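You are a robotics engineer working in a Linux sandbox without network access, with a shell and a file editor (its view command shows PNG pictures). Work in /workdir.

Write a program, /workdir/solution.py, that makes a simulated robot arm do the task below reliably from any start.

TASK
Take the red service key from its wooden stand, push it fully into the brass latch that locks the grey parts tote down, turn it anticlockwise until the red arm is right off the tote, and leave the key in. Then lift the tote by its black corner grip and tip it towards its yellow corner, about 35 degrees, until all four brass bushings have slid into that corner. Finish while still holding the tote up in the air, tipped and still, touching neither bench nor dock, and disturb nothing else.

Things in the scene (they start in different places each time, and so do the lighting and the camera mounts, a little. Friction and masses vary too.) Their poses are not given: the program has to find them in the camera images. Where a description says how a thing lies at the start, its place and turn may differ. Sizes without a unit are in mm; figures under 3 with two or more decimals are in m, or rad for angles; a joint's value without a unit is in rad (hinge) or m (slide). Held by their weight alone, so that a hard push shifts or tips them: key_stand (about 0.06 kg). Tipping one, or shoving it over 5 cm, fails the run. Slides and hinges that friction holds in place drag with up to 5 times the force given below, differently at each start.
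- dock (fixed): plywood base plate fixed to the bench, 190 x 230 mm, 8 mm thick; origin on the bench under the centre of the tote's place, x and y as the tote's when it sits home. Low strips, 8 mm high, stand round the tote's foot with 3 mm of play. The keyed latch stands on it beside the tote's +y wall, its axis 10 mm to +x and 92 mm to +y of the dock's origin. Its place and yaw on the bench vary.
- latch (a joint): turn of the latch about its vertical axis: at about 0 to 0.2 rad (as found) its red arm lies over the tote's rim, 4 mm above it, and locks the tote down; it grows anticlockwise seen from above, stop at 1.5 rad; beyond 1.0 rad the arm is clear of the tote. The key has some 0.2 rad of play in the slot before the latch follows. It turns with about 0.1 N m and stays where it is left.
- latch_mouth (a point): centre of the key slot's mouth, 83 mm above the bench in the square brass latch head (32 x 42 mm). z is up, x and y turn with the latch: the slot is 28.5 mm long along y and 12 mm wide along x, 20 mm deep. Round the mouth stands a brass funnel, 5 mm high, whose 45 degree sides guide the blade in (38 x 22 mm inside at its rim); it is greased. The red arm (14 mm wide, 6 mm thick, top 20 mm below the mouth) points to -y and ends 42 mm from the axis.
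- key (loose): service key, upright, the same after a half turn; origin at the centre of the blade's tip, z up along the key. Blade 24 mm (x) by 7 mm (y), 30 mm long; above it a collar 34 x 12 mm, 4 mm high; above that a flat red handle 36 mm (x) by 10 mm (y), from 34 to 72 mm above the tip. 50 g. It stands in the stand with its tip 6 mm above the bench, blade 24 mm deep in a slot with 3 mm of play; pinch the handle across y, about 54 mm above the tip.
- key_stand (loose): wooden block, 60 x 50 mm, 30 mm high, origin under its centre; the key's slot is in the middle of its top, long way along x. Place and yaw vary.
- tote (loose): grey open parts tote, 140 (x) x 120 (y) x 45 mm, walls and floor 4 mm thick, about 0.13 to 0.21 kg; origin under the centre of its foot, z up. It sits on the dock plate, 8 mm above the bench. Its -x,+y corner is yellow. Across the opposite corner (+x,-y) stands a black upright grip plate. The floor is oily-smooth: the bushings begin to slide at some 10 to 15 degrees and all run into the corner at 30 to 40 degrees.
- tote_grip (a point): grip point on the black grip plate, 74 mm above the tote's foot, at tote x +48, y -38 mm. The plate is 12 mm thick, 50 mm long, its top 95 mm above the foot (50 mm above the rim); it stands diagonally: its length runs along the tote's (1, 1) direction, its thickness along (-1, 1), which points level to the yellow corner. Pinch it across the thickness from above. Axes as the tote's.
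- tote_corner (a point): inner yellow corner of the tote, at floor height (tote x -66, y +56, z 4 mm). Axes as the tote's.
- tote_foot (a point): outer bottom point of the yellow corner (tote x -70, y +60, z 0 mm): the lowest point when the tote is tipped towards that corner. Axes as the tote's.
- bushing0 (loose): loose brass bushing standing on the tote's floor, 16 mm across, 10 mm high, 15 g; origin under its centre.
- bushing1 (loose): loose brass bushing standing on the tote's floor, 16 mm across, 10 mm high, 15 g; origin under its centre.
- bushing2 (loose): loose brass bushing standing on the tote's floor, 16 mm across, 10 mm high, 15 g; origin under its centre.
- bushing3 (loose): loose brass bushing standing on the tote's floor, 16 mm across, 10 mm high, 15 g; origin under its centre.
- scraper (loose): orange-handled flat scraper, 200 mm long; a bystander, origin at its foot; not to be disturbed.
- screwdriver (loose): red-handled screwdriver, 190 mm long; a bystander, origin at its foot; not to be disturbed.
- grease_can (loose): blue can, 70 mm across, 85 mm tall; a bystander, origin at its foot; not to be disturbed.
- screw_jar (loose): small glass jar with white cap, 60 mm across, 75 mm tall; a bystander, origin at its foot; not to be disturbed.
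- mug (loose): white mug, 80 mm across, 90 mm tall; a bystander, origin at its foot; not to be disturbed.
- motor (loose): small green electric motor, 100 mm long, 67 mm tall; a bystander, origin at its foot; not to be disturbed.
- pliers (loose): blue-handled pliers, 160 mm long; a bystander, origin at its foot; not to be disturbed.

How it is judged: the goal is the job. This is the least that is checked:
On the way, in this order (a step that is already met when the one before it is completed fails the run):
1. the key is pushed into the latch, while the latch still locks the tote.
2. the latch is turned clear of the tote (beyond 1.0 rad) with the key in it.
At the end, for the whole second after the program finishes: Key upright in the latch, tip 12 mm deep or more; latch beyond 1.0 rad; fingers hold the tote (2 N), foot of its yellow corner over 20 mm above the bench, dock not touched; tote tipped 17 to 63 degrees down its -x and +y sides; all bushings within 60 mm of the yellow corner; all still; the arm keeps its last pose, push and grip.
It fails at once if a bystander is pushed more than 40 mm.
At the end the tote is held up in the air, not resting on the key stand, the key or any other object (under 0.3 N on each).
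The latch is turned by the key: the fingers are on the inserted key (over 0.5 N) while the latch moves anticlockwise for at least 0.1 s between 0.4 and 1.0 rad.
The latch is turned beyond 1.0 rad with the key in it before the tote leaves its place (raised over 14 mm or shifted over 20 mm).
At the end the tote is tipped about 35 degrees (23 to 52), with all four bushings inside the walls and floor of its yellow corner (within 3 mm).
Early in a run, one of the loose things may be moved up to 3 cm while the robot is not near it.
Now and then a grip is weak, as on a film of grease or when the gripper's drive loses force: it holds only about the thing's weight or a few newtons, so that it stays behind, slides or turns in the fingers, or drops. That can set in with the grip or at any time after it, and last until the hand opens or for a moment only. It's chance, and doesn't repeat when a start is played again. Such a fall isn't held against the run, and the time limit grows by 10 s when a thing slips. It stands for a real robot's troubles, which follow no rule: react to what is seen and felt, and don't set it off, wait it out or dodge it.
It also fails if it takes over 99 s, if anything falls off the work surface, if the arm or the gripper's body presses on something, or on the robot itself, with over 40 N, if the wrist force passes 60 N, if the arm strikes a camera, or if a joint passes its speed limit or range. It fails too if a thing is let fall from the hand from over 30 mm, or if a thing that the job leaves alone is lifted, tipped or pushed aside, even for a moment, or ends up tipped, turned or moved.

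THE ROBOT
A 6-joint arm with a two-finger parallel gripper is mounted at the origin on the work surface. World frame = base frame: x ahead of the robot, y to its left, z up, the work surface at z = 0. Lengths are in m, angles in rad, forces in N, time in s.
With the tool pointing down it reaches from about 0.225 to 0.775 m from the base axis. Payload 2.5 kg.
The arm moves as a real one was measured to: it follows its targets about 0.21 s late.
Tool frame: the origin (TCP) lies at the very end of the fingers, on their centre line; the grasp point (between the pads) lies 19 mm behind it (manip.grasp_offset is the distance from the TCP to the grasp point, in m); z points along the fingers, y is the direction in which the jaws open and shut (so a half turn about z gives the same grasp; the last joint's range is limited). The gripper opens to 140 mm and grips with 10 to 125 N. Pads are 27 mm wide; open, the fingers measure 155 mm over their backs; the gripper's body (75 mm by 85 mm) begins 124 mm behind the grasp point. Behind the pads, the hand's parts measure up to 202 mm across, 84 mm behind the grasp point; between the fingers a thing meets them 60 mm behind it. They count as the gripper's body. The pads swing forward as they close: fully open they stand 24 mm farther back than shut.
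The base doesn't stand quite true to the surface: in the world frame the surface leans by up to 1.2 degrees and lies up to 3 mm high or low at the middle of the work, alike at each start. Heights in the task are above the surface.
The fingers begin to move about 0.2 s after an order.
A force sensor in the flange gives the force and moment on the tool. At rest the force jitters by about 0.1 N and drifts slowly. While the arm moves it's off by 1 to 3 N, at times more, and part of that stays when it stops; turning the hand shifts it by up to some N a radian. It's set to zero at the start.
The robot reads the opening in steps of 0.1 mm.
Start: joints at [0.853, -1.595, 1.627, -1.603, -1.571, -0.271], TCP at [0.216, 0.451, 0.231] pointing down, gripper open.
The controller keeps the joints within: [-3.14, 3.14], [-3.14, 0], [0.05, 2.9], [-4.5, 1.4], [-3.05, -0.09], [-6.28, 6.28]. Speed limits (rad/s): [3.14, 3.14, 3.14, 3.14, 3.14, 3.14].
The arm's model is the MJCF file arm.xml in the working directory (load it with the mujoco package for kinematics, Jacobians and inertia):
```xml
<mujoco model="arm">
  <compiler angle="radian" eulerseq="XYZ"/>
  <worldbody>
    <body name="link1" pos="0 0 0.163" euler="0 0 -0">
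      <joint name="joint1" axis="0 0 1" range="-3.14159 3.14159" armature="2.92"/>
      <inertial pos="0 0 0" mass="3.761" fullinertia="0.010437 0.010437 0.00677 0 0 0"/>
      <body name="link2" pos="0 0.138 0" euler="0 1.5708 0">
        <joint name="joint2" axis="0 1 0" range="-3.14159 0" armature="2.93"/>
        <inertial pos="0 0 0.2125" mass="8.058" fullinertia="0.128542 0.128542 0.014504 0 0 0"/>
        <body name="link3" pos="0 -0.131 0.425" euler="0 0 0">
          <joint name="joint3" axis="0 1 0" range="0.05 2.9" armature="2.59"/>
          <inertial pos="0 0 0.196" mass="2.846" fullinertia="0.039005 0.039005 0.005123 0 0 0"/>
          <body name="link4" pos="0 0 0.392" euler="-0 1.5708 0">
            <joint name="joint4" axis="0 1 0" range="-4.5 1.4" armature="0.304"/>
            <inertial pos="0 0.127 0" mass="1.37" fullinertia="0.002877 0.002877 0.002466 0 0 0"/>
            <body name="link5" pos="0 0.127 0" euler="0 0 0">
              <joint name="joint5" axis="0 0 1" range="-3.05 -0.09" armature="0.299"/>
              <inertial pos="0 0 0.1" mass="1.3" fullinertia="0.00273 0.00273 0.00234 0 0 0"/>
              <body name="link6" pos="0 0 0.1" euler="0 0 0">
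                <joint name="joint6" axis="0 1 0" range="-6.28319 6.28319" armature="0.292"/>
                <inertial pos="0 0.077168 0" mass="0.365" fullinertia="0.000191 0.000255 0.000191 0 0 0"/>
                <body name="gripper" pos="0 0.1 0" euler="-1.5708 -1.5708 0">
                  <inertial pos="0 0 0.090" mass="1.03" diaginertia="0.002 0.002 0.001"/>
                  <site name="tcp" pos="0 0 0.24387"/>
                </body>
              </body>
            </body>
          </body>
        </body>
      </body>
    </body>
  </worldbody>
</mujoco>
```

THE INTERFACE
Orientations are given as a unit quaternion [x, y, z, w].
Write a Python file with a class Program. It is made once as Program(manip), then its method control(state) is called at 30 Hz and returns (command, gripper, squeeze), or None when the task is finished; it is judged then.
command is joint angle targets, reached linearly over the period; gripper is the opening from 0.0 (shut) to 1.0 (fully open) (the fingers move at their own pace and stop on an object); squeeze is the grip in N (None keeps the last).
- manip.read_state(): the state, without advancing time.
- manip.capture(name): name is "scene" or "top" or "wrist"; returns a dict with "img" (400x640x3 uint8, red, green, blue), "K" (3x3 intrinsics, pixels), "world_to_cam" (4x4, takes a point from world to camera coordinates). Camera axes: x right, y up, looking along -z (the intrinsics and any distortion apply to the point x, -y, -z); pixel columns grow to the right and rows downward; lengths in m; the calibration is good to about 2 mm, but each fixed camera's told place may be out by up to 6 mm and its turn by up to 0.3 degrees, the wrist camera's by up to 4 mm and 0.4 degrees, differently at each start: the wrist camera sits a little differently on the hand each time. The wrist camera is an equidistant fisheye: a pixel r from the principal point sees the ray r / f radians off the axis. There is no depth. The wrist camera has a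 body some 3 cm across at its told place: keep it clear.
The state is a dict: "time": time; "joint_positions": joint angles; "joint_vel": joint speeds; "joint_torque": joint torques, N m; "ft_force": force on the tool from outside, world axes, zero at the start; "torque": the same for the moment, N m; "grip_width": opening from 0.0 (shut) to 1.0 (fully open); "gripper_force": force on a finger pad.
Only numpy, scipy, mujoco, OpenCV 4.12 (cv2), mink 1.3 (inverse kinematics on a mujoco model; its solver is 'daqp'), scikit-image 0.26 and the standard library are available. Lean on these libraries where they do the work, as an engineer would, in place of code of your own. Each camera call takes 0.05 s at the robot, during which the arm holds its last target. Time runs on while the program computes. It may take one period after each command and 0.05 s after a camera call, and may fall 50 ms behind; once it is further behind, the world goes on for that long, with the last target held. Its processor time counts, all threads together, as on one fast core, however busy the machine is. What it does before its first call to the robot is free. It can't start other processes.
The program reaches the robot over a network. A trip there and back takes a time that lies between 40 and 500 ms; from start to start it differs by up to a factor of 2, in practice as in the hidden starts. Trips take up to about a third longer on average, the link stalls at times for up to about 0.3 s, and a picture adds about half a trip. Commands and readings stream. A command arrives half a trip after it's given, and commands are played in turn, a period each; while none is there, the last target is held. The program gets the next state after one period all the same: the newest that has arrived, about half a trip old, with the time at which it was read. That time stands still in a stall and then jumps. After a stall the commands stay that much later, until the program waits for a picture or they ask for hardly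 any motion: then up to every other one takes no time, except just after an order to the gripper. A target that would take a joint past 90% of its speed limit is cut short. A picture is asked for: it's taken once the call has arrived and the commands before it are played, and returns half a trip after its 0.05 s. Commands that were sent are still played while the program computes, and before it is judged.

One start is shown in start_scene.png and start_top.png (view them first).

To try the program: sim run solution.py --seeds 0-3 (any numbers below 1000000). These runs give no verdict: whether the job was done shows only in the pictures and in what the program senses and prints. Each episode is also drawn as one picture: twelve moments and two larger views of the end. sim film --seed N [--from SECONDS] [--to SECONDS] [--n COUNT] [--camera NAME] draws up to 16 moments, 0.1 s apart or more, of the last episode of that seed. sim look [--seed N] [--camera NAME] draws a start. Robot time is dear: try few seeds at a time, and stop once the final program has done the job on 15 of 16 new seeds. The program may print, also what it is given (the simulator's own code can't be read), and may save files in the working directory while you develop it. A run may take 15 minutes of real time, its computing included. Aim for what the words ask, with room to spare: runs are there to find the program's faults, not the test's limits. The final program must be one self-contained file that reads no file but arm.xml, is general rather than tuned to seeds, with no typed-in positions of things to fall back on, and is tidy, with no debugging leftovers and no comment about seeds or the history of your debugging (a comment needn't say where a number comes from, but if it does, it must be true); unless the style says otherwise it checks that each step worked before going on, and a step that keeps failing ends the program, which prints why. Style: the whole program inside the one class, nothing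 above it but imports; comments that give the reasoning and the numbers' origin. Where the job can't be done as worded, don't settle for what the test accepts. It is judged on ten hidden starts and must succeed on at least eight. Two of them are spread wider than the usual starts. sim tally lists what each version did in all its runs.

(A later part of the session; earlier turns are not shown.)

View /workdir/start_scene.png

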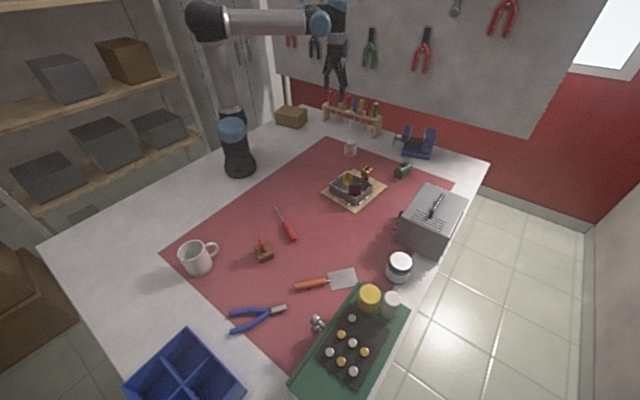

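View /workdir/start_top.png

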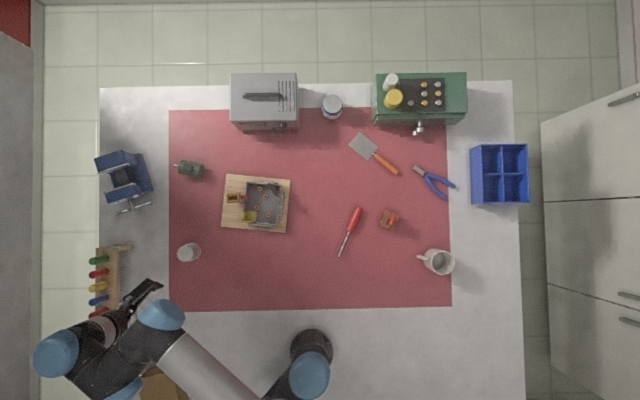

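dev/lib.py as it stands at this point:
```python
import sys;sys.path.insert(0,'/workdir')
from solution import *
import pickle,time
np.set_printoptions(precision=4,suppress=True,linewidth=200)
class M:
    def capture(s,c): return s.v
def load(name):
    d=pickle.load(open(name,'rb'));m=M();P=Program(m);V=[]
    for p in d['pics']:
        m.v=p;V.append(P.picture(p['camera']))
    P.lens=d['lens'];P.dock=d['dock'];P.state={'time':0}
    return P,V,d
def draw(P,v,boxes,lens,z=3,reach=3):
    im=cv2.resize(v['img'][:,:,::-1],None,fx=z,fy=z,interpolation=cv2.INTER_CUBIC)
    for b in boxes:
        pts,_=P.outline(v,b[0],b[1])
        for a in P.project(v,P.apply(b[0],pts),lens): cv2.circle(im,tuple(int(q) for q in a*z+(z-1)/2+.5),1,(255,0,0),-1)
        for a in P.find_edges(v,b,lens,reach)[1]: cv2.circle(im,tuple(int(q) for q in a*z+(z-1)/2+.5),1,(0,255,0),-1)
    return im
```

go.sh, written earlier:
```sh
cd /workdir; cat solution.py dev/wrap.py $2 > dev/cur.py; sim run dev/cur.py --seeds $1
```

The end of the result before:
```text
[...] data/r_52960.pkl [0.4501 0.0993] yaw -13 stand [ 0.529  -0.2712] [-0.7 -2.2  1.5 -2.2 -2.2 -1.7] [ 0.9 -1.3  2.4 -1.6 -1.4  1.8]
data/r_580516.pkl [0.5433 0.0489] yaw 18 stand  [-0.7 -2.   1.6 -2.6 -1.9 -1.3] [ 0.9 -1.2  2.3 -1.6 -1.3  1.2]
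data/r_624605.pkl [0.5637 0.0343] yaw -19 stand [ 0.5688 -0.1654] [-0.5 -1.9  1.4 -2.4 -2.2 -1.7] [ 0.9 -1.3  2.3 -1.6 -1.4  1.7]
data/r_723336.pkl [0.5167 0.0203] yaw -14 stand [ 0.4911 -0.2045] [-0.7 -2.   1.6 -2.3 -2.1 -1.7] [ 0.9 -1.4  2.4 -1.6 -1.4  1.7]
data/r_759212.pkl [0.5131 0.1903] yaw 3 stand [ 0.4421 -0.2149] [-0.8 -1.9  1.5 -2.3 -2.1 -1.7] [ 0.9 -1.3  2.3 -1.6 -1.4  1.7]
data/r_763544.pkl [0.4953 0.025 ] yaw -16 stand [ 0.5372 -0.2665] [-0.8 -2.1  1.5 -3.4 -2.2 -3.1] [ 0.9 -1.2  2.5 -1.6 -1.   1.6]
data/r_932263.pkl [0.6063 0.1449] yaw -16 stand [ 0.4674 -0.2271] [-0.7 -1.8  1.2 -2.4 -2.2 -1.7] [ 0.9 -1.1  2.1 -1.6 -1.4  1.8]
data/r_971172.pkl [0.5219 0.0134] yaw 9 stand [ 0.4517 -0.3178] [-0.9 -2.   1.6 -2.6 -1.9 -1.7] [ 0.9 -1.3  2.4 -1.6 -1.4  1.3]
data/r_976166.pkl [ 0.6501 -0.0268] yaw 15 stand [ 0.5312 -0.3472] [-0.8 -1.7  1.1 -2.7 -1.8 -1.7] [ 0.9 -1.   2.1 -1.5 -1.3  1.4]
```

```bash
cd /workdir && cat > dev/dry.py <<'E'
from lib import *
class D(Program):
    def say(s,t): s.last=t
    def find_dock_and_stand(s): return s.T_dock,s.T_stand
    def picture(s,c): return None
    def look(s):
        yield from s.wait(.8)
    def fit(s,v,scene,spread,r): return np.zeros(len(spread)),np.ones(3)
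    def read_latch(s,v):
        if s.latch is None: s.latch=s.T_latch
        return True
    def search(s,v,plan,*a): return (s.T_stand if plan is s.STAND_PLAN else s.T_dock@s.pose((0,0,.03))),1
    def fit_key(s,v,rough,*a): return rough
    def key_in_hand(s,*a,**k): return s.pose((0,0,-s.KEY_PINCH))
    def count_bushings(s,*a): s.n+=1; return 4 if s.n>1 else 3
    def grip(s,w,q):
        s.w=w; yield from super().grip(w,q)
m=None;rng=np.random.default_rng(0);bad=0
import itertools
cases=[(x,y,a) for x in (.38,.46,.55,.72) for y in (-.1,.08,.28) for a in (-45,0,45)]
for x,y,a in cases:
    P=D(None);P.n=0;P.w=0;P.T_dock=P.pose((x,y,0),np.radians(a));sx,sy=rng.choice([.3,.5,.66]),rng.choice([-.45,-.3,-.14])
    P.T_stand=P.pose((sx,sy,0),rng.uniform(0,3.14));P.T_latch=rng.uniform(0,.2)
    q=np.array([0.853,-1.595,1.627,-1.603,-1.571,-0.271]);Q=[];g=1;rmin=9;zmin=9
    for i in range(4000):
        w=max(g*.14,P.w) if g==0 else g*.14
        o=P.control(dict(time=i/30,joint_positions=q,ft_force=np.zeros(3),grip_width=w/.14,gripper_force=P.squeeze if g==0 else 0))
        if o is None:break
        q,g=o[0].copy(),o[1];Q.append(q)
        xp=P.arm.data.xpos;rmin=min(rmin,min(np.hypot(*xp[k][:2]) for k in (5,6,7)));
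    Q=np.array(Q);print(x,y,a,'|',sx,sy,'r%.2f'%np.hypot(sx,sy),'t %.0f v %.2f rmin %.2f'%(i/30,abs(np.diff(Q,axis=0)).max()*30/3.14,rmin),Q.min(0).round(1),Q.max(0).round(1),P.last[:30])
E
python dev/dry.py
```

```text
0.38 -0.1 -45 | 0.66 -0.3 r0.72 t 44 v 0.71 rmin 0.25 [-0.7 -2.   1.  -2.  -2.4 -1.7] [ 0.9 -1.   2.2 -1.4 -1.5  2. ] tote held still at 36 degrees,
0.38 -0.1 0 | 0.3 -0.45 r0.54 t 42 v 0.74 rmin 0.16 [-1.2 -2.3  1.6 -2.6 -1.9 -1.7] [ 0.9 -1.4  2.6 -1.4 -1.5  1.3] tote held still at 36 degrees,
0.38 -0.1 45 | 0.5 -0.3 r0.58 t 42 v 0.64 rmin 0.13 [-1.6 -2.7  1.5 -2.1 -1.8 -3.2] [ 0.9 -1.3  2.5 -1.3 -0.8  1.2] tote held still at 36 degrees,
0.38 0.08 -45 | 0.5 -0.14 r0.52 t 41 v 0.77 rmin 0.24 [-0.5 -2.   1.6 -2.1 -2.3 -1.7] [ 0.9 -1.4  2.2 -1.4 -1.5  2.4] tote held still at 36 degrees,
0.38 0.08 0 | 0.5 -0.14 r0.52 t 41 v 0.80 rmin 0.24 [-0.5 -2.   1.6 -2.3 -2.3 -1.7] [ 0.9 -1.4  2.4 -1.4 -1.5  1.5] tote held still at 36 degrees,
0.38 0.08 45 | 0.66 -0.45 r0.80 t 43 v 0.71 rmin 0.13 [-0.8 -2.8  0.6 -2.3 -1.8 -2. ] [ 0.9 -0.8  2.6 -1.4 -1.2  1.2] tote held still at 36 degrees,
0.38 0.28 -45 | 0.3 -0.45 r0.54 t 44 v 0.68 rmin 0.20 [-1.2 -2.1  1.3 -2.2 -2.1 -1.7] [ 0.9 -1.2  2.4 -1.1 -1.4  2.8] tote held still at 36 degrees,
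0.38 0.28 0 | 0.3 -0.45 r0.54 t 44 v 0.66 rmin 0.19 [-1.2 -2.2  1.6 -2.2 -2.4 -1.7] [ 0.9 -1.4  2.4 -1.6 -1.4  2. ] tote held still at 36 degrees,
0.38 0.28 45 | 0.3 -0.3 r0.42 t 43 v 0.70 rmin 0.20 [-1.1 -2.2  1.4 -2.7 -2.  -1.7] [ 0.9 -1.3  2.4 -1.4 -1.5  1.3] tote held still at 36 degrees,
0.46 -0.1 -45 | 0.66 -0.14 r0.67 t 42 v 0.67 rmin 0.19 [-0.7 -2.2  1.2 -2.2 -2.4 -1.7] [ 0.9 -1.1  2.4 -1.6 -1.4  1.9] tote held still at 36 degrees,
0.46 -0.1 0 | 0.66 -0.14 r0.67 t 44 v 0.70 rmin 0.23 [-0.6 -2.   1.2 -2.8 -2.  -1.7] [ 0.9 -1.1  2.5 -1.4 -1.5  1.3] tote held still at 36 degrees,
0.46 -0.1 45 | 0.5 -0.14 r0.52 t 42 v 0.63 rmin 0.17 [-1.1 -2.3  1.5 -2.3 -1.8 -2.5] [ 0.9 -1.3  2.5 -1.4 -0.9  1.3] tote held still at 36 degrees,
0.46 0.08 -45 | 0.5 -0.3 r0.58 t 42 v 0.79 rmin 0.19 [-0.8 -2.2  1.5 -2.2 -2.3 -1.7] [ 0.9 -1.3  2.4 -1.5 -1.4  2.2] tote held still at 36 degrees,
0.46 0.08 0 | 0.5 -0.3 r0.58 t 42 v 0.70 rmin 0.18 [-0.8 -2.3  1.5 -2.4 -2.3 -1.7] [ 0.9 -1.3  2.4 -1.6 -1.4  1.6] tote held still at 36 degrees,
0.46 0.08 45 | 0.66 -0.3 r0.72 t 43 v 0.68 rmin 0.17 [-0.6 -2.2  1.  -2.7 -1.8 -1.8] [ 0.9 -1.   2.6 -1.4 -1.4  1.3] tote held still at 36 degrees,
0.46 0.28 -45 | 0.3 -0.14 r0.33 t 43 v 0.87 rmin 0.16 [-1.  -2.3  1.2 -2.4 -2.2 -1.7] [ 0.9 -1.1  2.4 -1.1 -1.4  2.6] tote held still at 36 degrees,
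0.46 0.28 0 | 0.3 -0.45 r0.54 t 44 v 0.65 rmin 0.25 [-1.2 -2.   1.5 -2.3 -2.4 -1.7] [ 0.9 -1.3  2.3 -1.6 -1.4  1.9] tote held still at 36 degrees,
0.46 0.28 45 | 0.3 -0.45 r0.54 t 44 v 0.68 rmin 0.23 [-1.2 -2.   1.6 -2.8 -1.9 -1.7] [ 0.9 -1.3  2.4 -1.6 -1.4  1.3] tote held still at 36 degrees,
0.55 -0.1 -45 | 0.66 -0.3 r0.72 t 44 v 0.67 rmin 0.27 [-0.6 -1.9  1.  -2.4 -2.4 -1.7] [ 0.9 -1.   2.3 -1.6 -1.4  2. ] tote held still at 36 degrees,
0.55 -0.1 0 | 0.66 -0.14 r0.67 t 43 v 0.67 rmin 0.25 [-0.5 -1.9  1.2 -2.8 -2.  -1.7] [ 0.9 -1.1  2.3 -1.6 -1.4  1.3] tote held still at 36 degrees,
0.55 -0.1 45 | 0.5 -0.3 r0.58 t 43 v 0.73 rmin 0.23 [-0.8 -2.   1.5 -2.7 -1.7 -2.2] [ 0.9 -1.2  2.4 -1.6 -1.1  1.3] tote held still at 36 degrees,
0.55 0.08 -45 | 0.5 -0.3 r0.58 t 43 v 0.60 rmin 0.27 [-0.8 -1.9  1.4 -2.4 -2.3 -1.7] [ 0.9 -1.2  2.3 -1.5 -1.4  2.2] tote held still at 36 degrees,
0.55 0.08 0 | 0.66 -0.45 r0.80 t 44 v 0.67 rmin 0.25 [-0.8 -1.9  0.6 -2.5 -2.2 -1.7] [ 0.9 -0.8  2.3 -1.4 -1.4  1.6] tote held still at 36 degrees,
0.55 0.08 45 | 0.5 -0.45 r0.67 t 43 v 0.65 rmin 0.24 [-0.9 -2.   1.2 -2.9 -1.7 -1.8] [ 0.9 -1.1  2.4 -1.6 -1.4  1.3] tote held still at 36 degrees,
0.55 0.28 -45 | 0.5 -0.3 r0.58 t 43 v 0.70 rmin 0.33 [-0.8 -1.7  0.9 -2.4 -2.2 -1.7] [ 0.9 -0.9  2.1 -1.1 -1.4  2.6] tote held still at 36 degrees,
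0.55 0.28 0 | 0.3 -0.3 r0.42 t 44 v 0.64 rmin 0.24 [-1.1 -2.1  1.2 -2.4 -2.3 -1.7] [ 0.9 -1.1  2.2 -1.6 -1.4  1.8] tote held still at 36 degrees,
0.55 0.28 45 | 0.5 -0.14 r0.52 t 43 v 0.66 rmin 0.30 [-0.5 -1.8  1.3 -2.9 -1.9 -1.7] [ 0.9 -1.1  2.2 -1.6 -1.4  1.4] tote held still at 36 degrees,
0.72 -0.1 -45 | 0.5 -0.3 r0.58 t 43 v 0.61 rmin 0.39 [-0.8 -1.6  0.7 -2.4 -2.4 -1.6] [ 0.9 -0.8  1.9 -1.4 -1.5  2. ] tote held still at 36 degrees,
0.72 -0.1 0 | 0.3 -0.3 r0.42 t 44 v 0.64 rmin 0.24 [-1.1 -2.   0.9 -2.8 -2.  -1.7] [ 0.9 -0.8  2.2 -1.6 -1.5  1.4] tote held still at 36 degrees,
0.72 -0.1 45 | 0.66 -0.14 r0.67 t 42 v 0.61 rmin 0.38 [-0.5 -1.6  0.8 -2.9 -1.7 -2. ] [ 0.9 -0.8  2.  -1.6 -1.2  1.4] tote held still at 36 degrees,
0.72 0.08 -45 | 0.66 -0.14 r0.67 t 43 v 0.72 rmin 0.40 [-0.4 -1.6  0.6 -2.4 -2.3 -1.6] [ 0.9 -0.8  1.9 -1.4 -1.5  2.4] tote held still at 36 degrees,
0.72 0.08 0 | 0.3 -0.14 r0.33 t 44 v 0.64 rmin 0.16 [-1.  -2.3  0.9 -2.5 -2.2 -1.6] [ 0.9 -0.9  2.4 -1.5 -1.5  1.4] tote held still at 36 degrees,
0.72 0.08 45 | 0.5 -0.45 r0.67 t 44 v 0.62 rmin 0.40 [-0.9 -1.6  0.9 -2.9 -1.7 -1.7] [ 0.9 -0.8  2.  -1.6 -1.5  1.4] tote held still at 36 degrees,
0.72 0.28 -45 | 0.5 -0.14 r0.52 t 17 v 0.94 rmin 0.33 [-0.5 -1.8  0.1 -2.4 -1.7 -1.6] [ 0.9 -0.5  1.9 -1.1 -1.5  2.5] giving up: the hand's goal is 
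0.72 0.28 0 | 0.66 -0.14 r0.67 t 43 v 0.62 rmin 0.40 [-0.4 -1.6  0.5 -2.4 -2.3 -1.6] [ 0.9 -0.7  1.8 -1.3 -1.5  1.8] tote held still at 36 degrees,
0.72 0.28 45 | 0.5 -0.3 r0.58 t 45 v 0.63 rmin 0.39 [-0.8 -1.6  0.6 -2.9 -1.8 -1.6] [ 0.9 -0.7  1.8 -1.5 -1.5  1.4] tote held still at 36 degrees,
```

```bash
cd /workdir && md5sum solution.py && sim run solution.py --seeds 100-103 2>&1 | cut -c1-200
```

```text
44347e3a6b8f6e4f49548e1b57cb1573  solution.py
seed 100: ran (45.28 s, 0.55 s of it while the program computed)
  peaks (forces smoothed over 0.04 s; joint_speed as a share of its limit): {'wrist_N': 19.37, 'joint_speed': 0.67}
  printed:
      8.4 s  dock found, latch at 0.21 rad
     13.0 s  key in the stand, latch at 0.21 rad
     25.3 s  key in the latch, latch at 0.21 rad
     31.9 s  key in the latch, latch at 1.33 rad
     38.9 s  tote lifted
     43.9 s  tote held still at 36 degrees, 4 bushings in the yellow corner
seed 101: ran (46.87 s, 0.53 s of it while the program computed)
  peaks (forces smoothed over 0.04 s; joint_speed as a share of its limit): {'wrist_N': 20.97, 'joint_speed': 0.61}
  printed:
      8.6 s  dock found, latch at 0.08 rad
     13.7 s  key in the stand, latch at 0.08 rad
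     26.2 s  key in the latch, latch at 0.10 rad
     33.1 s  key in the latch, latch at 1.34 rad
     40.4 s  tote lifted
     45.4 s  tote held still at 36 degrees, 4 bushings in the yellow corner
seed 102: ran (60.22 s, 0.77 s of it while the program computed)
  peaks (forces smoothed over 0.04 s; joint_speed as a share of its limit): {'wrist_N': 18.41, 'joint_speed': 0.59}
  printed:
      8.9 s  dock found, latch at 0.20 rad
     13.5 s  key in the stand, latch at 0.20 rad
     26.5 s  key in the latch, latch at 0.19 rad
     33.4 s  key in the latch, latch at 1.33 rad
     40.8 s  slip: the grip on the tote has gone slack
     53.6 s  tote lifted
     58.8 s  tote held still at 36 degrees, 4 bushings in the yellow corner
seed 103: ran (44.97 s, 0.63 s of it while the program computed)
  peaks (forces smoothed over 0.04 s; joint_speed as a share of its limit): {'wrist_N': 18.87, 'joint_speed': 0.61}
  printed:
      7.7 s  dock found, latch at 0.16 rad
     12.8 s  key in the stand, latch at 0.16 rad
     25.3 s  key in the latch, latch at 0.15 rad
     31.9 s  key in the latch, latch at 1.31 rad
     38.7 s  tote lifted
     43.6 s  tote held still at 36 degrees, 4 bushings in the yellow corner
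seed 100 drawn, picture: /workdir/pics/film_32_100.png
seed 101 drawn, picture: /workdir/pics/film_32_101.png
seed 102 drawn, picture: /workdir/pics/film_32_102.png
seed 103 drawn, picture: /workdir/pics/film_32_103.png
4 run
```

View /workdir/pics/film_32_102.png

```bash
cd /workdir && sim tally | tail -3
```

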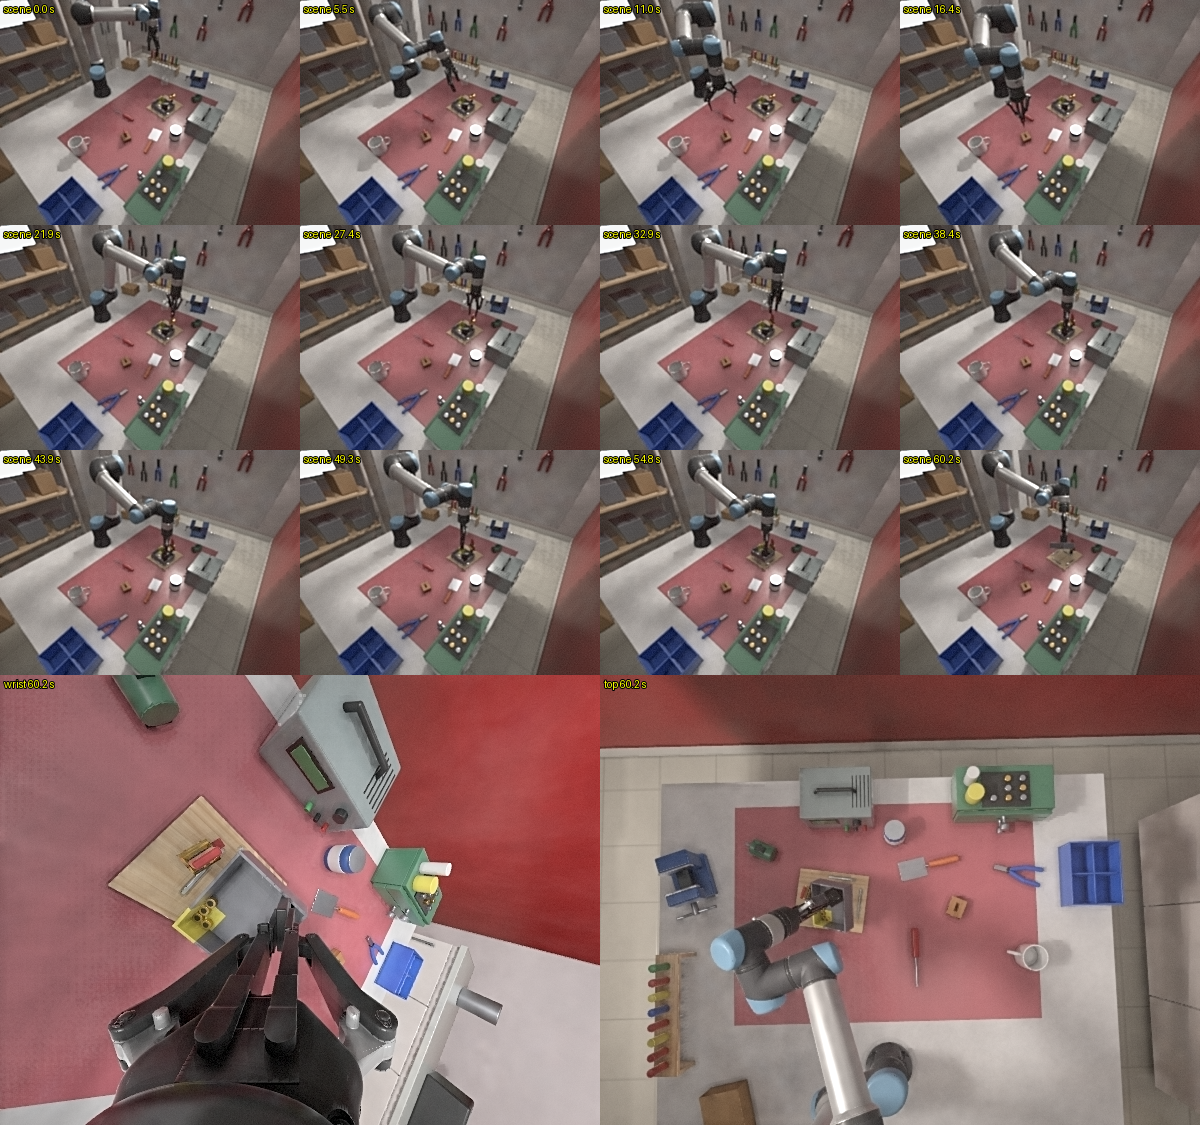

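```text
version 13, dev/cur.py: 1 runs, on seeds 16; peak wrist force 35 N, highest fall 1 mm, largest shift of a thing to be left alone 0 mm
version 14, dev/cur.py: 1 runs, on seeds 17; peak wrist force 28 N, highest fall 1 mm, largest shift of a thing to be left alone 0 mm
version 15, solution.py as it stands: 4 runs, on seeds 100-103; peak wrist force 21 N, highest fall 1 mm, largest shift of a thing to be left alone 0 mm
```

```bash
cd /workdir && sim run solution.py --seeds 104-107 2>&1 | cut -c1-200; sim tally | tail -1
```

```text
seed 104: ran (43.05 s, 0.53 s of it while the program computed)
  peaks (forces smoothed over 0.04 s; joint_speed as a share of its limit): {'wrist_N': 18.09, 'joint_speed': 0.71}
  printed:
      8.3 s  dock found, latch at 0.09 rad
     12.2 s  key in the stand, latch at 0.09 rad
     23.6 s  key in the latch, latch at 0.10 rad
     30.1 s  key in the latch, latch at 1.34 rad
     36.9 s  tote lifted
     41.7 s  tote held still at 36 degrees, 4 bushings in the yellow corner
seed 105: ran (46.42 s, 0.61 s of it while the program computed)
  peaks (forces smoothed over 0.04 s; joint_speed as a share of its limit): {'wrist_N': 18.13, 'joint_speed': 0.6}
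  printed:
      8.6 s  dock found, latch at 0.11 rad
     13.6 s  key in the stand, latch at 0.11 rad
     26.1 s  key in the latch, latch at 0.09 rad
     32.9 s  key in the latch, latch at 1.33 rad
     40.0 s  tote lifted
     45.0 s  tote held still at 36 degrees, 4 bushings in the yellow corner
seed 106: ran (52.34 s, 0.54 s of it while the program computed)
  peaks (forces smoothed over 0.04 s; joint_speed as a share of its limit): {'wrist_N': 20.6, 'joint_speed': 0.61}
  printed:
      8.0 s  dock found, latch at 0.16 rad
     12.6 s  key in the stand, latch at 0.16 rad
     24.8 s  key in the latch, latch at 0.14 rad
     31.3 s  key in the latch, latch at 1.33 rad
     37.9 s  tote lifted
     42.7 s  tote held still at 36 degrees, 1 bushings in the yellow corner
     46.8 s  tote held still at 36 degrees, 1 bushings in the yellow corner
     51.0 s  tote held still at 36 degrees, 1 bushings in the yellow corner
     51.0 s  giving up: not all four bushings are seen in the yellow corner
seed 107: ran (46.38 s, 0.56 s of it while the program computed)
  peaks (forces smoothed over 0.04 s; joint_speed as a share of its limit): {'wrist_N': 19.29, 'joint_speed': 0.62}
  printed:
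      8.9 s  dock found, latch at 0.06 rad
     13.3 s  key in the stand, latch at 0.06 rad
     25.9 s  key in the latch, latch at 0.07 rad
     32.7 s  key in the latch, latch at 1.34 rad
     39.9 s  tote lifted
     45.0 s  tote held still at 36 degrees, 4 bushings in the yellow corner
seed 104 drawn, picture: /workdir/pics/film_36_104.png
seed 105 drawn, picture: /workdir/pics/film_36_105.png
seed 106 drawn, picture: /workdir/pics/film_36_106.png
seed 107 drawn, picture: /workdir/pics/film_36_107.png
4 run
version 15, solution.py as it stands: 8 runs, on seeds 100-107; peak wrist force 21 N, highest fall 1 mm, largest shift of a thing to be left alone 0 mm
```

View /workdir/pics/film_36_106.png

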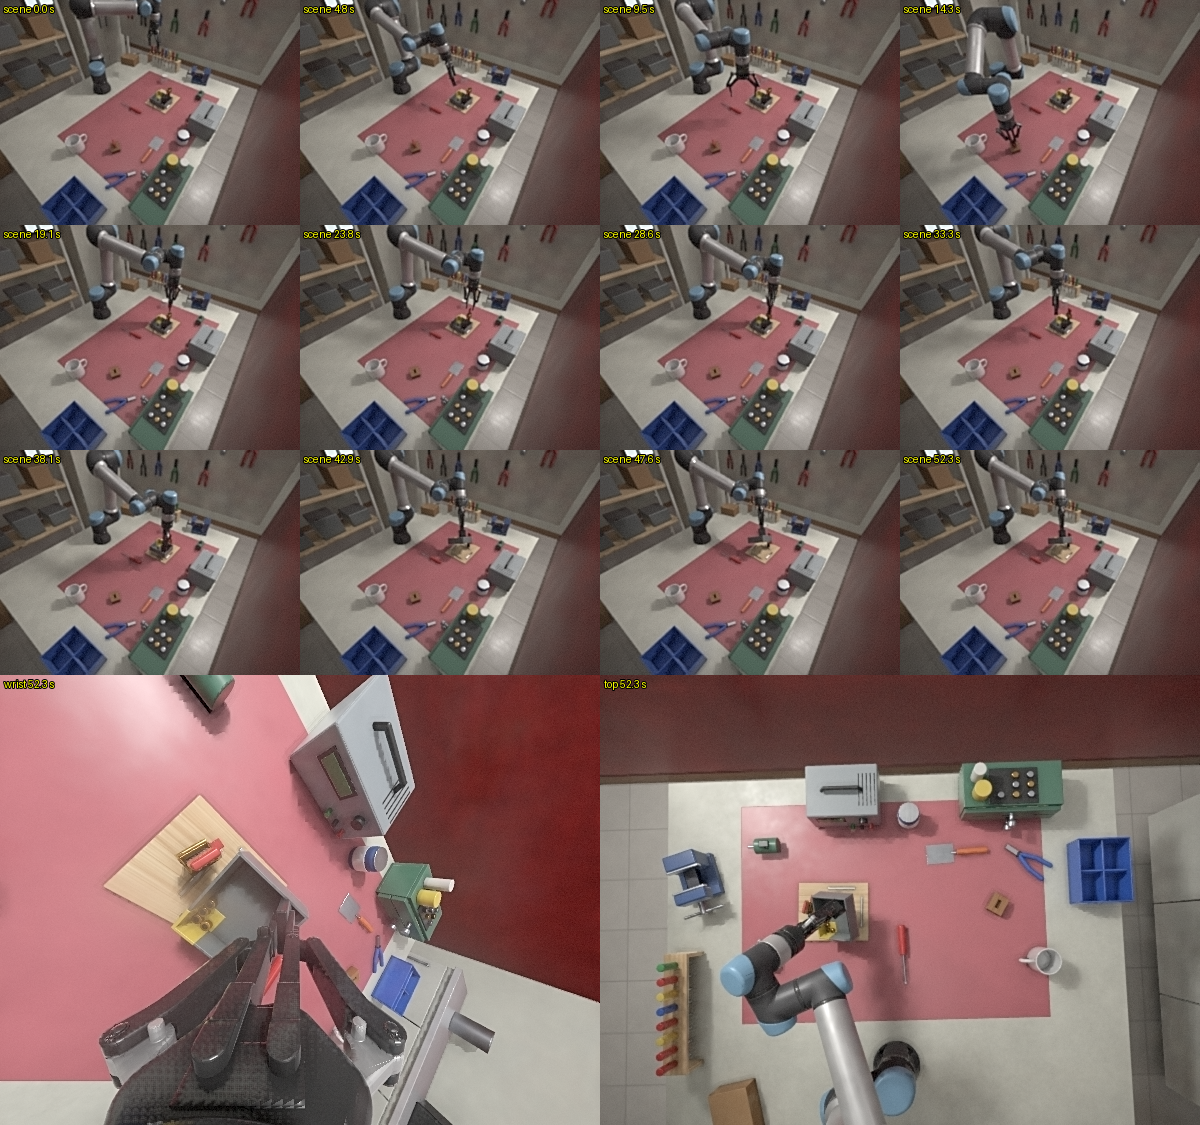

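```bash
cd /workdir && bash dev/go.sh 106 2>&1 | cut -c1-200
```

```text
seed 106: ran (58.8 s, 0.66 s of it while the program computed)
  peaks (forces smoothed over 0.04 s; joint_speed as a share of its limit): {'wrist_N': 20.75, 'joint_speed': 0.61}
  printed:
      8.0 s  dock found, latch at 0.16 rad
     12.6 s  key in the stand, latch at 0.16 rad
     14.8 s  slip: the fingers are 2 mm apart, not 10
     19.4 s  key in the stand, latch at 0.16 rad
     31.2 s  key in the latch, latch at 0.14 rad
     37.7 s  key in the latch, latch at 1.33 rad
     44.4 s  tote lifted
     49.1 s  tote held still at 36 degrees, 1 bushings in the yellow corner
     53.2 s  tote held still at 36 degrees, 1 bushings in the yellow corner
     57.4 s  tote held still at 36 degrees, 1 bushings in the yellow corner
     57.4 s  giving up: not all four bushings are seen in the yellow corner
    data/r_278986.pkl
seed 106 drawn, picture: /workdir/pics/film_37_106.png
1 run
```

```bash
cd /workdir && cat > dev/t14.py <<'E'
from lib import *
import glob
H=np.linalg.inv(Program.pose((.048,-.038,.055),np.pi/4))
S=[]
for f in sorted(glob.glob('data/r_*.pkl')):
    P,V,d=load(f)
    if not any('held still' in t for _,t in d['said']): continue
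    tl=[t for t,s in d['said'] if 'tote lifted' in s][-1]
    il=max(i for i,p in enumerate(d['pics']) if p['t']<=tl)
    for name,i in (('level',il),('tipped',-1)):
        P.sensed_hand=lambda:V[i]['hand'];h,s=P.tote_in_hand(V[i],H)
        S.append(dict(f=f,name=name,view={k:V[i][k] for k in ('img','K','world_to_cam')},tote=V[i]['hand']@h,lens=P.lens))
pickle.dump(S,open('data/bush.pk','wb'))
rows=[]
for s in S:
    P.manip.v=s['view'];v=P.picture('wrist');P.lens=s['lens'];v['raw']=v['img'].astype(np.float32)
    rgb,g=P.flatten(v,s['tote']@P.pose((0,0,.014)),(.075,.065),.0006,'raw');rows.append(np.uint8(rgb[::-1,:,::-1]))
while len(rows)%6: rows.append(rows[0]*0)
cv2.imwrite('m.png',np.vstack([np.hstack(rows[i:i+6]) for i in range(0,len(rows),6)]));print([s['f'][7:-4] for s in S[::2]])
E
python dev/t14.py
```

View /workdir/m.png

```text
['147626', '17909', '199898', '206465', '278986', '283907', '298061', '394973', '52960', '624605', '723336', '971172', '976166']
```

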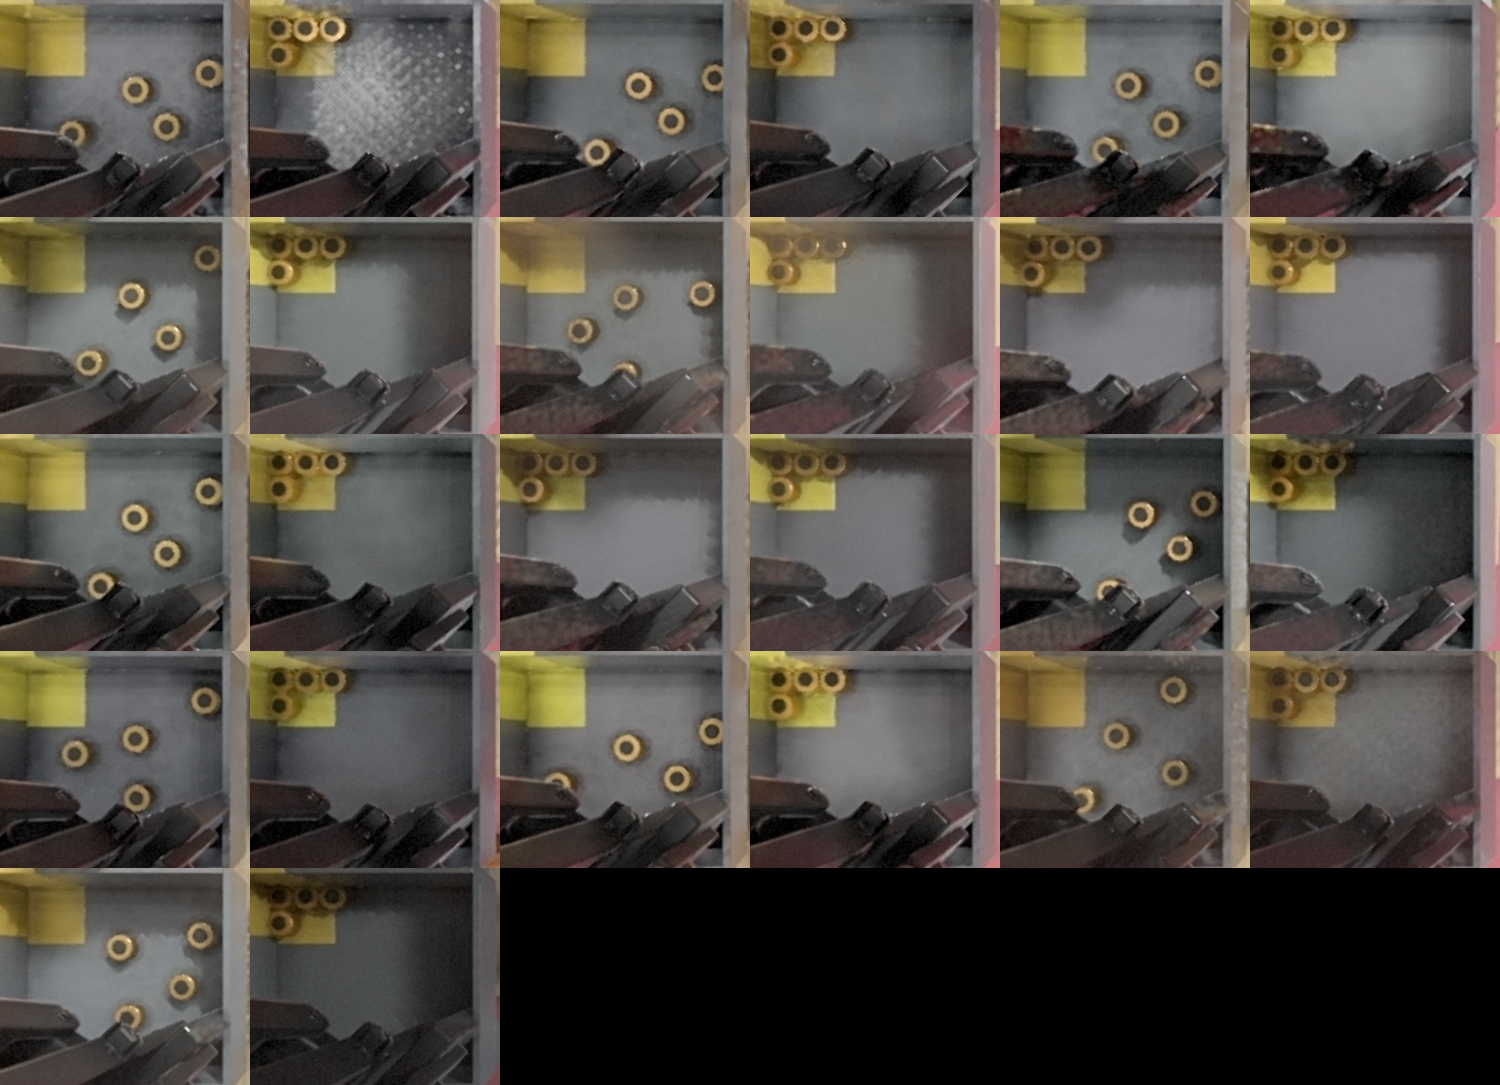

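```bash
cd /workdir && cat > dev/t15.py <<'E'
from lib import *
S=pickle.load(open('data/bush.pk','rb'));m=M();P=Program(m)
def cur(rgb,tint):
    ring = np.uint8(abs(np.hypot(*np.mgrid[-6:7, -6:7]) - 6) < 0.5)
    light = np.log(rgb[..., 0] + 10)
    return (cv2.erode(light, ring) - light) * (cv2.erode(tint[..., 0], ring) > 0.03)
def ncc(rgb,tint,R=7,h=4,mix=(1,0,0)):
    r=np.hypot(*np.mgrid[-7:8,-7:8]);ring=np.uint8(abs(r-6)<.5)
    t=np.float32(np.clip(r-h+1,0,2))
    im=cv2.copyMakeBorder(np.float32(rgb@np.float32(mix)),7,7,7,7,cv2.BORDER_REPLICATE)
    c=np.nan_to_num(cv2.matchTemplate(im,t,cv2.TM_CCOEFF_NORMED,mask=np.float32(r<R)),posinf=0,neginf=0)
    return c*(cv2.erode(tint[..., 0], ring) > 0.03)
for name,fn in (('cur',cur),('ncc7',ncc),('ncc6.5',lambda a,b:ncc(a,b,6.5)),('ncc r-b',lambda a,b:ncc(a,b,6.5,4,(1,0,-1))),('ncc r-.5b',lambda a,b:ncc(a,b,6.5,4,(1,0,-.5)))):
    print(name)
    for s in S:
        m.v=s['view'];v=P.picture('wrist');P.lens=s['lens'];tops=s['tote']@P.pose((0,0,.014))
        rgb,g=P.flatten(v,tops,(.075,.065),.001,'rgb');tint,_=P.flatten(v,tops,(.075,.065),.001)
        d=fn(rgb,tint)
        pk=peak_local_max(d,min_distance=13,p_norm=2,footprint=np.ones((5,5)),exclude_border=False,threshold_abs=.001,num_peaks=6)
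        print('  ',s['f'][7:-4].ljust(7),s['name'].ljust(7),' '.join('%.2f'%d[r,c]+('*' if np.linalg.norm(g[r,c]-(-.066,.056,0))<.06 else ' ') for r,c in pk))
E
python dev/t15.py
```

```text
cur
   147626  level   0.65  0.65  0.63  0.11* 0.00 
   147626  tipped  0.60* 0.59* 0.59* 0.59*
   17909   level   0.73  0.73  0.67  0.43  0.24* 0.04*
   17909   tipped  0.77* 0.72* 0.72* 0.65*
   199898  level   0.63  0.62  0.62  0.05* 0.02*
   199898  tipped  0.56* 0.53* 0.52* 0.48* 0.02*
   206465  level   0.59  0.54  0.49  0.47  0.07* 0.05*
   206465  tipped  0.59* 0.49* 0.41* 0.32*
   278986  level   0.47  0.42  0.30  0.04* 0.00*
   278986  tipped  0.29* 0.09* 0.07* 0.05*
   283907  level   0.59* 0.45* 0.44* 0.44*
   283907  tipped  0.54* 0.44* 0.40* 0.26*
   298061  level   0.74  0.70  0.67  0.27  0.09* 0.07*
   298061  tipped  0.78* 0.76* 0.71* 0.64*
   394973  level   0.37* 0.36* 0.35* 0.21*
   394973  tipped  0.52* 0.36* 0.29* 0.20*
   52960   level   0.87  0.68  0.64  0.08* 0.08* 0.04*
   52960   tipped  0.76* 0.74* 0.65* 0.61* 0.01*
   624605  level   0.72  0.68  0.68  0.66  0.07* 0.03*
   624605  tipped  0.70* 0.70* 0.65* 0.62*
   723336  level   0.84  0.76  0.72  0.08* 0.03* 0.02 
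   723336  tipped  0.84* 0.78* 0.74* 0.72*
   971172  level   0.61  0.54  0.39  0.06* 0.03  0.02*
   971172  tipped  0.40* 0.33* 0.27* 0.24*
   976166  level   0.56  0.52  0.41  0.05* 0.03* 0.02*
   976166  tipped  0.67* 0.55* 0.33* 0.21*
ncc7
   147626  level   0.98  0.97  0.94  0.67* 0.43* 0.37*
   147626  tipped  0.92* 0.92* 0.92* 0.91* 0.30* 0.09*
   17909   level   0.97  0.96  0.96  0.71  0.64* 0.49*
   17909   tipped  0.95* 0.94* 0.91* 0.88* 0.35* 0.29*
   199898  level   0.98  0.94  0.94  0.59* 0.54* 0.46*
   199898  tipped  0.92* 0.90* 0.89* 0.87* 0.52* 0.35*
   206465  level   0.95  0.93  0.92  0.92  0.60* 0.59*
   206465  tipped  0.94* 0.87* 0.84* 0.83* 0.36*
   278986  level   0.98  0.93  0.90  0.78* 0.52* 0.44*
   278986  tipped  0.92* 0.81* 0.75* 0.73* 0.49* 0.36*
   283907  level   0.93* 0.92* 0.89* 0.88* 0.44* 0.38*
   283907  tipped  0.94* 0.90* 0.84* 0.81* 0.45*
   298061  level   0.98  0.95  0.94  0.77  0.66* 0.51*
   298061  tipped  0.97* 0.94* 0.92* 0.91* 0.39* 0.36*
   394973  level   0.90* 0.89* 0.85* 0.82* 0.49* 0.21*
   394973  tipped  0.93* 0.85* 0.80* 0.78* 0.12*
   52960   level   0.98  0.95  0.93  0.64* 0.42* 0.41*
   52960   tipped  0.93* 0.88* 0.87* 0.85* 0.44* 0.39*
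   624605  level   0.99  0.97  0.94  0.93  0.58* 0.48*
   624605  tipped  0.96* 0.95* 0.92* 0.91* 0.33* 0.22*
   723336  level   0.98  0.96  0.96  0.69* 0.45* 0.42*
   723336  tipped  0.96* 0.94* 0.92* 0.92* 0.35* 0.34*
   971172  level   0.97  0.95  0.90  0.67* 0.47* 0.45*
   971172  tipped  0.91* 0.88* 0.87* 0.86* 0.35* 0.17*
   976166  level   0.97  0.92  0.91  0.64* 0.49* 0.45*
   976166  tipped  0.93* 0.87* 0.80* 0.76* 0.39*
ncc6.5
   147626  level   0.98  0.97  0.95  0.66* 0.44* 0.36*
   147626  tipped  0.93* 0.92* 0.92* 0.92* 0.30* 0.10*
   17909   level   0.97  0.97  0.96  0.71  0.65* 0.50*
   17909   tipped  0.95* 0.94* 0.91* 0.89* 0.42* 0.36*
   199898  level   0.98  0.95  0.94  0.59* 0.54* 0.47 
   199898  tipped  0.92* 0.91* 0.90* 0.88* 0.53* 0.36*
   206465  level   0.95  0.94  0.93  0.93  0.59* 0.59*
   206465  tipped  0.94* 0.89* 0.85* 0.84* 0.36*
   278986  level   0.98  0.94  0.91  0.79* 0.55* 0.44*
   278986  tipped  0.93* 0.82* 0.78* 0.73* 0.49* 0.41*
   283907  level   0.94* 0.92* 0.90* 0.89* 0.45* 0.38*
   283907  tipped  0.94* 0.91* 0.86* 0.82* 0.45* 0.00*
   298061  level   0.98  0.95  0.94  0.80  0.65* 0.51*
   298061  tipped  0.97* 0.94* 0.92* 0.92* 0.43* 0.40*
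   394973  level   0.90* 0.89* 0.88* 0.83* 0.50* 0.22*
   394973  tipped  0.93* 0.87* 0.82* 0.79* 0.13*
   52960   level   0.98  0.95  0.94  0.63* 0.42* 0.41*
   52960   tipped  0.93* 0.89* 0.88* 0.86* 0.45* 0.39*
   624605  level   0.99  0.97  0.94  0.94  0.58* 0.48*
   624605  tipped  0.96* 0.95* 0.92* 0.92* 0.33* 0.23*
   723336  level   0.98  0.96  0.96  0.68* 0.46* 0.43*
   723336  tipped  0.96* 0.94* 0.93* 0.92* 0.36* 0.34*
   971172  level   0.97  0.95  0.91  0.66* 0.47* 0.45*
   971172  tipped  0.92* 0.88* 0.88* 0.86* 0.47* 0.35*
   976166  level   0.97  0.93  0.92  0.64* 0.49* 0.45*
   976166  tipped  0.93* 0.89* 0.81* 0.78* 0.39*
ncc r-b
   147626  level   0.96  0.92  0.91  0.65* 0.43* 0.29*
   147626  tipped  0.95* 0.94* 0.94* 0.92* 0.24* 0.19*
   17909   level   0.93  0.90  0.89  0.73* 0.58  0.57*
   17909   tipped  0.95* 0.92* 0.92* 0.92* 0.29* 0.22*
   199898  level   0.94  0.92  0.88  0.72* 0.47  0.39*
   199898  tipped  0.94* 0.94* 0.93* 0.87* 0.28* 0.02*
   206465  level   0.91  0.89  0.88  0.85  0.71* 0.44*
   206465  tipped  0.92* 0.90* 0.90* 0.83* 0.43* 0.36*
   278986  level   0.95  0.85  0.83  0.73* 0.39* 0.38*
   278986  tipped  0.95* 0.89* 0.86* 0.80* 0.43* 0.37*
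   283907  level   0.94* 0.93* 0.93* 0.91* 0.41* 0.07 
   283907  tipped  0.94* 0.93* 0.90* 0.81* 0.39*
   298061  level   0.94  0.92  0.89  0.77* 0.63  0.51*
   298061  tipped  0.93* 0.93* 0.91* 0.90* 0.35* 0.32*
   394973  level   0.94* 0.91* 0.90* 0.90* 0.37* 0.06*
   394973  tipped  0.94* 0.91* 0.85* 0.82*
   52960   level   0.96  0.91  0.89  0.73* 0.50* 0.40*
   52960   tipped  0.93* 0.90* 0.90* 0.89* 0.40* 0.38*
   624605  level   0.93  0.92  0.88  0.87  0.73* 0.46*
   624605  tipped  0.95* 0.94* 0.92* 0.89* 0.32* 0.06*
   723336  level   0.95  0.90  0.89  0.69* 0.48* 0.37*
   723336  tipped  0.95* 0.93* 0.93* 0.92* 0.32* 0.22*
   971172  level   0.93  0.91  0.91  0.67* 0.52* 0.40*
   971172  tipped  0.95* 0.93* 0.92* 0.90* 0.25* 0.09*
   976166  level   0.94  0.90  0.89  0.65* 0.44* 0.40*
   976166  tipped  0.94* 0.91* 0.85* 0.83* 0.37*
ncc r-.5b
   147626  level   0.97  0.97  0.95  0.67* 0.45* 0.14*
   147626  tipped  0.94* 0.94* 0.94* 0.93* 0.32* 0.28*
   17909   level   0.97  0.96  0.95  0.68* 0.68  0.53*
   17909   tipped  0.96* 0.95* 0.92* 0.91* 0.28* 0.24*
   199898  level   0.97  0.96  0.94  0.62* 0.50* 0.48*
   199898  tipped  0.94* 0.93* 0.91* 0.88* 0.41* 0.34*
   206465  level   0.94  0.93  0.93  0.93  0.63* 0.47*
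   206465  tipped  0.94* 0.90* 0.87* 0.85* 0.36* 0.28*
   278986  level   0.98  0.93  0.90  0.73* 0.43* 0.38*
   278986  tipped  0.93* 0.86* 0.83* 0.76* 0.47* 0.44*
   283907  level   0.94* 0.93* 0.92* 0.91* 0.39* 0.22 
   283907  tipped  0.94* 0.92* 0.85* 0.85* 0.44*
   298061  level   0.98  0.95  0.95  0.76  0.66* 0.48*
   298061  tipped  0.97* 0.94* 0.93* 0.92* 0.37* 0.37*
   394973  level   0.92* 0.89* 0.89* 0.87* 0.45* 0.07*
   394973  tipped  0.93* 0.89* 0.83* 0.82* 0.40*
   52960   level   0.98  0.95  0.94  0.60* 0.39* 0.39*
   52960   tipped  0.94* 0.90* 0.88* 0.88* 0.41* 0.37*
   624605  level   0.98  0.96  0.95  0.93  0.59* 0.47*
   624605  tipped  0.96* 0.95* 0.94* 0.93* 0.32* 0.02*
   723336  level   0.98  0.95  0.95  0.71* 0.47* 0.40*
   723336  tipped  0.97* 0.95* 0.93* 0.93* 0.35* 0.24*
   971172  level   0.97  0.95  0.92  0.64* 0.49* 0.41*
   971172  tipped  0.93* 0.91* 0.91* 0.89* 0.33* 0.10*
   976166  level   0.97  0.94  0.93  0.63* 0.45* 0.45*
   976166  tipped  0.93* 0.91* 0.83* 0.82* 0.39*
```

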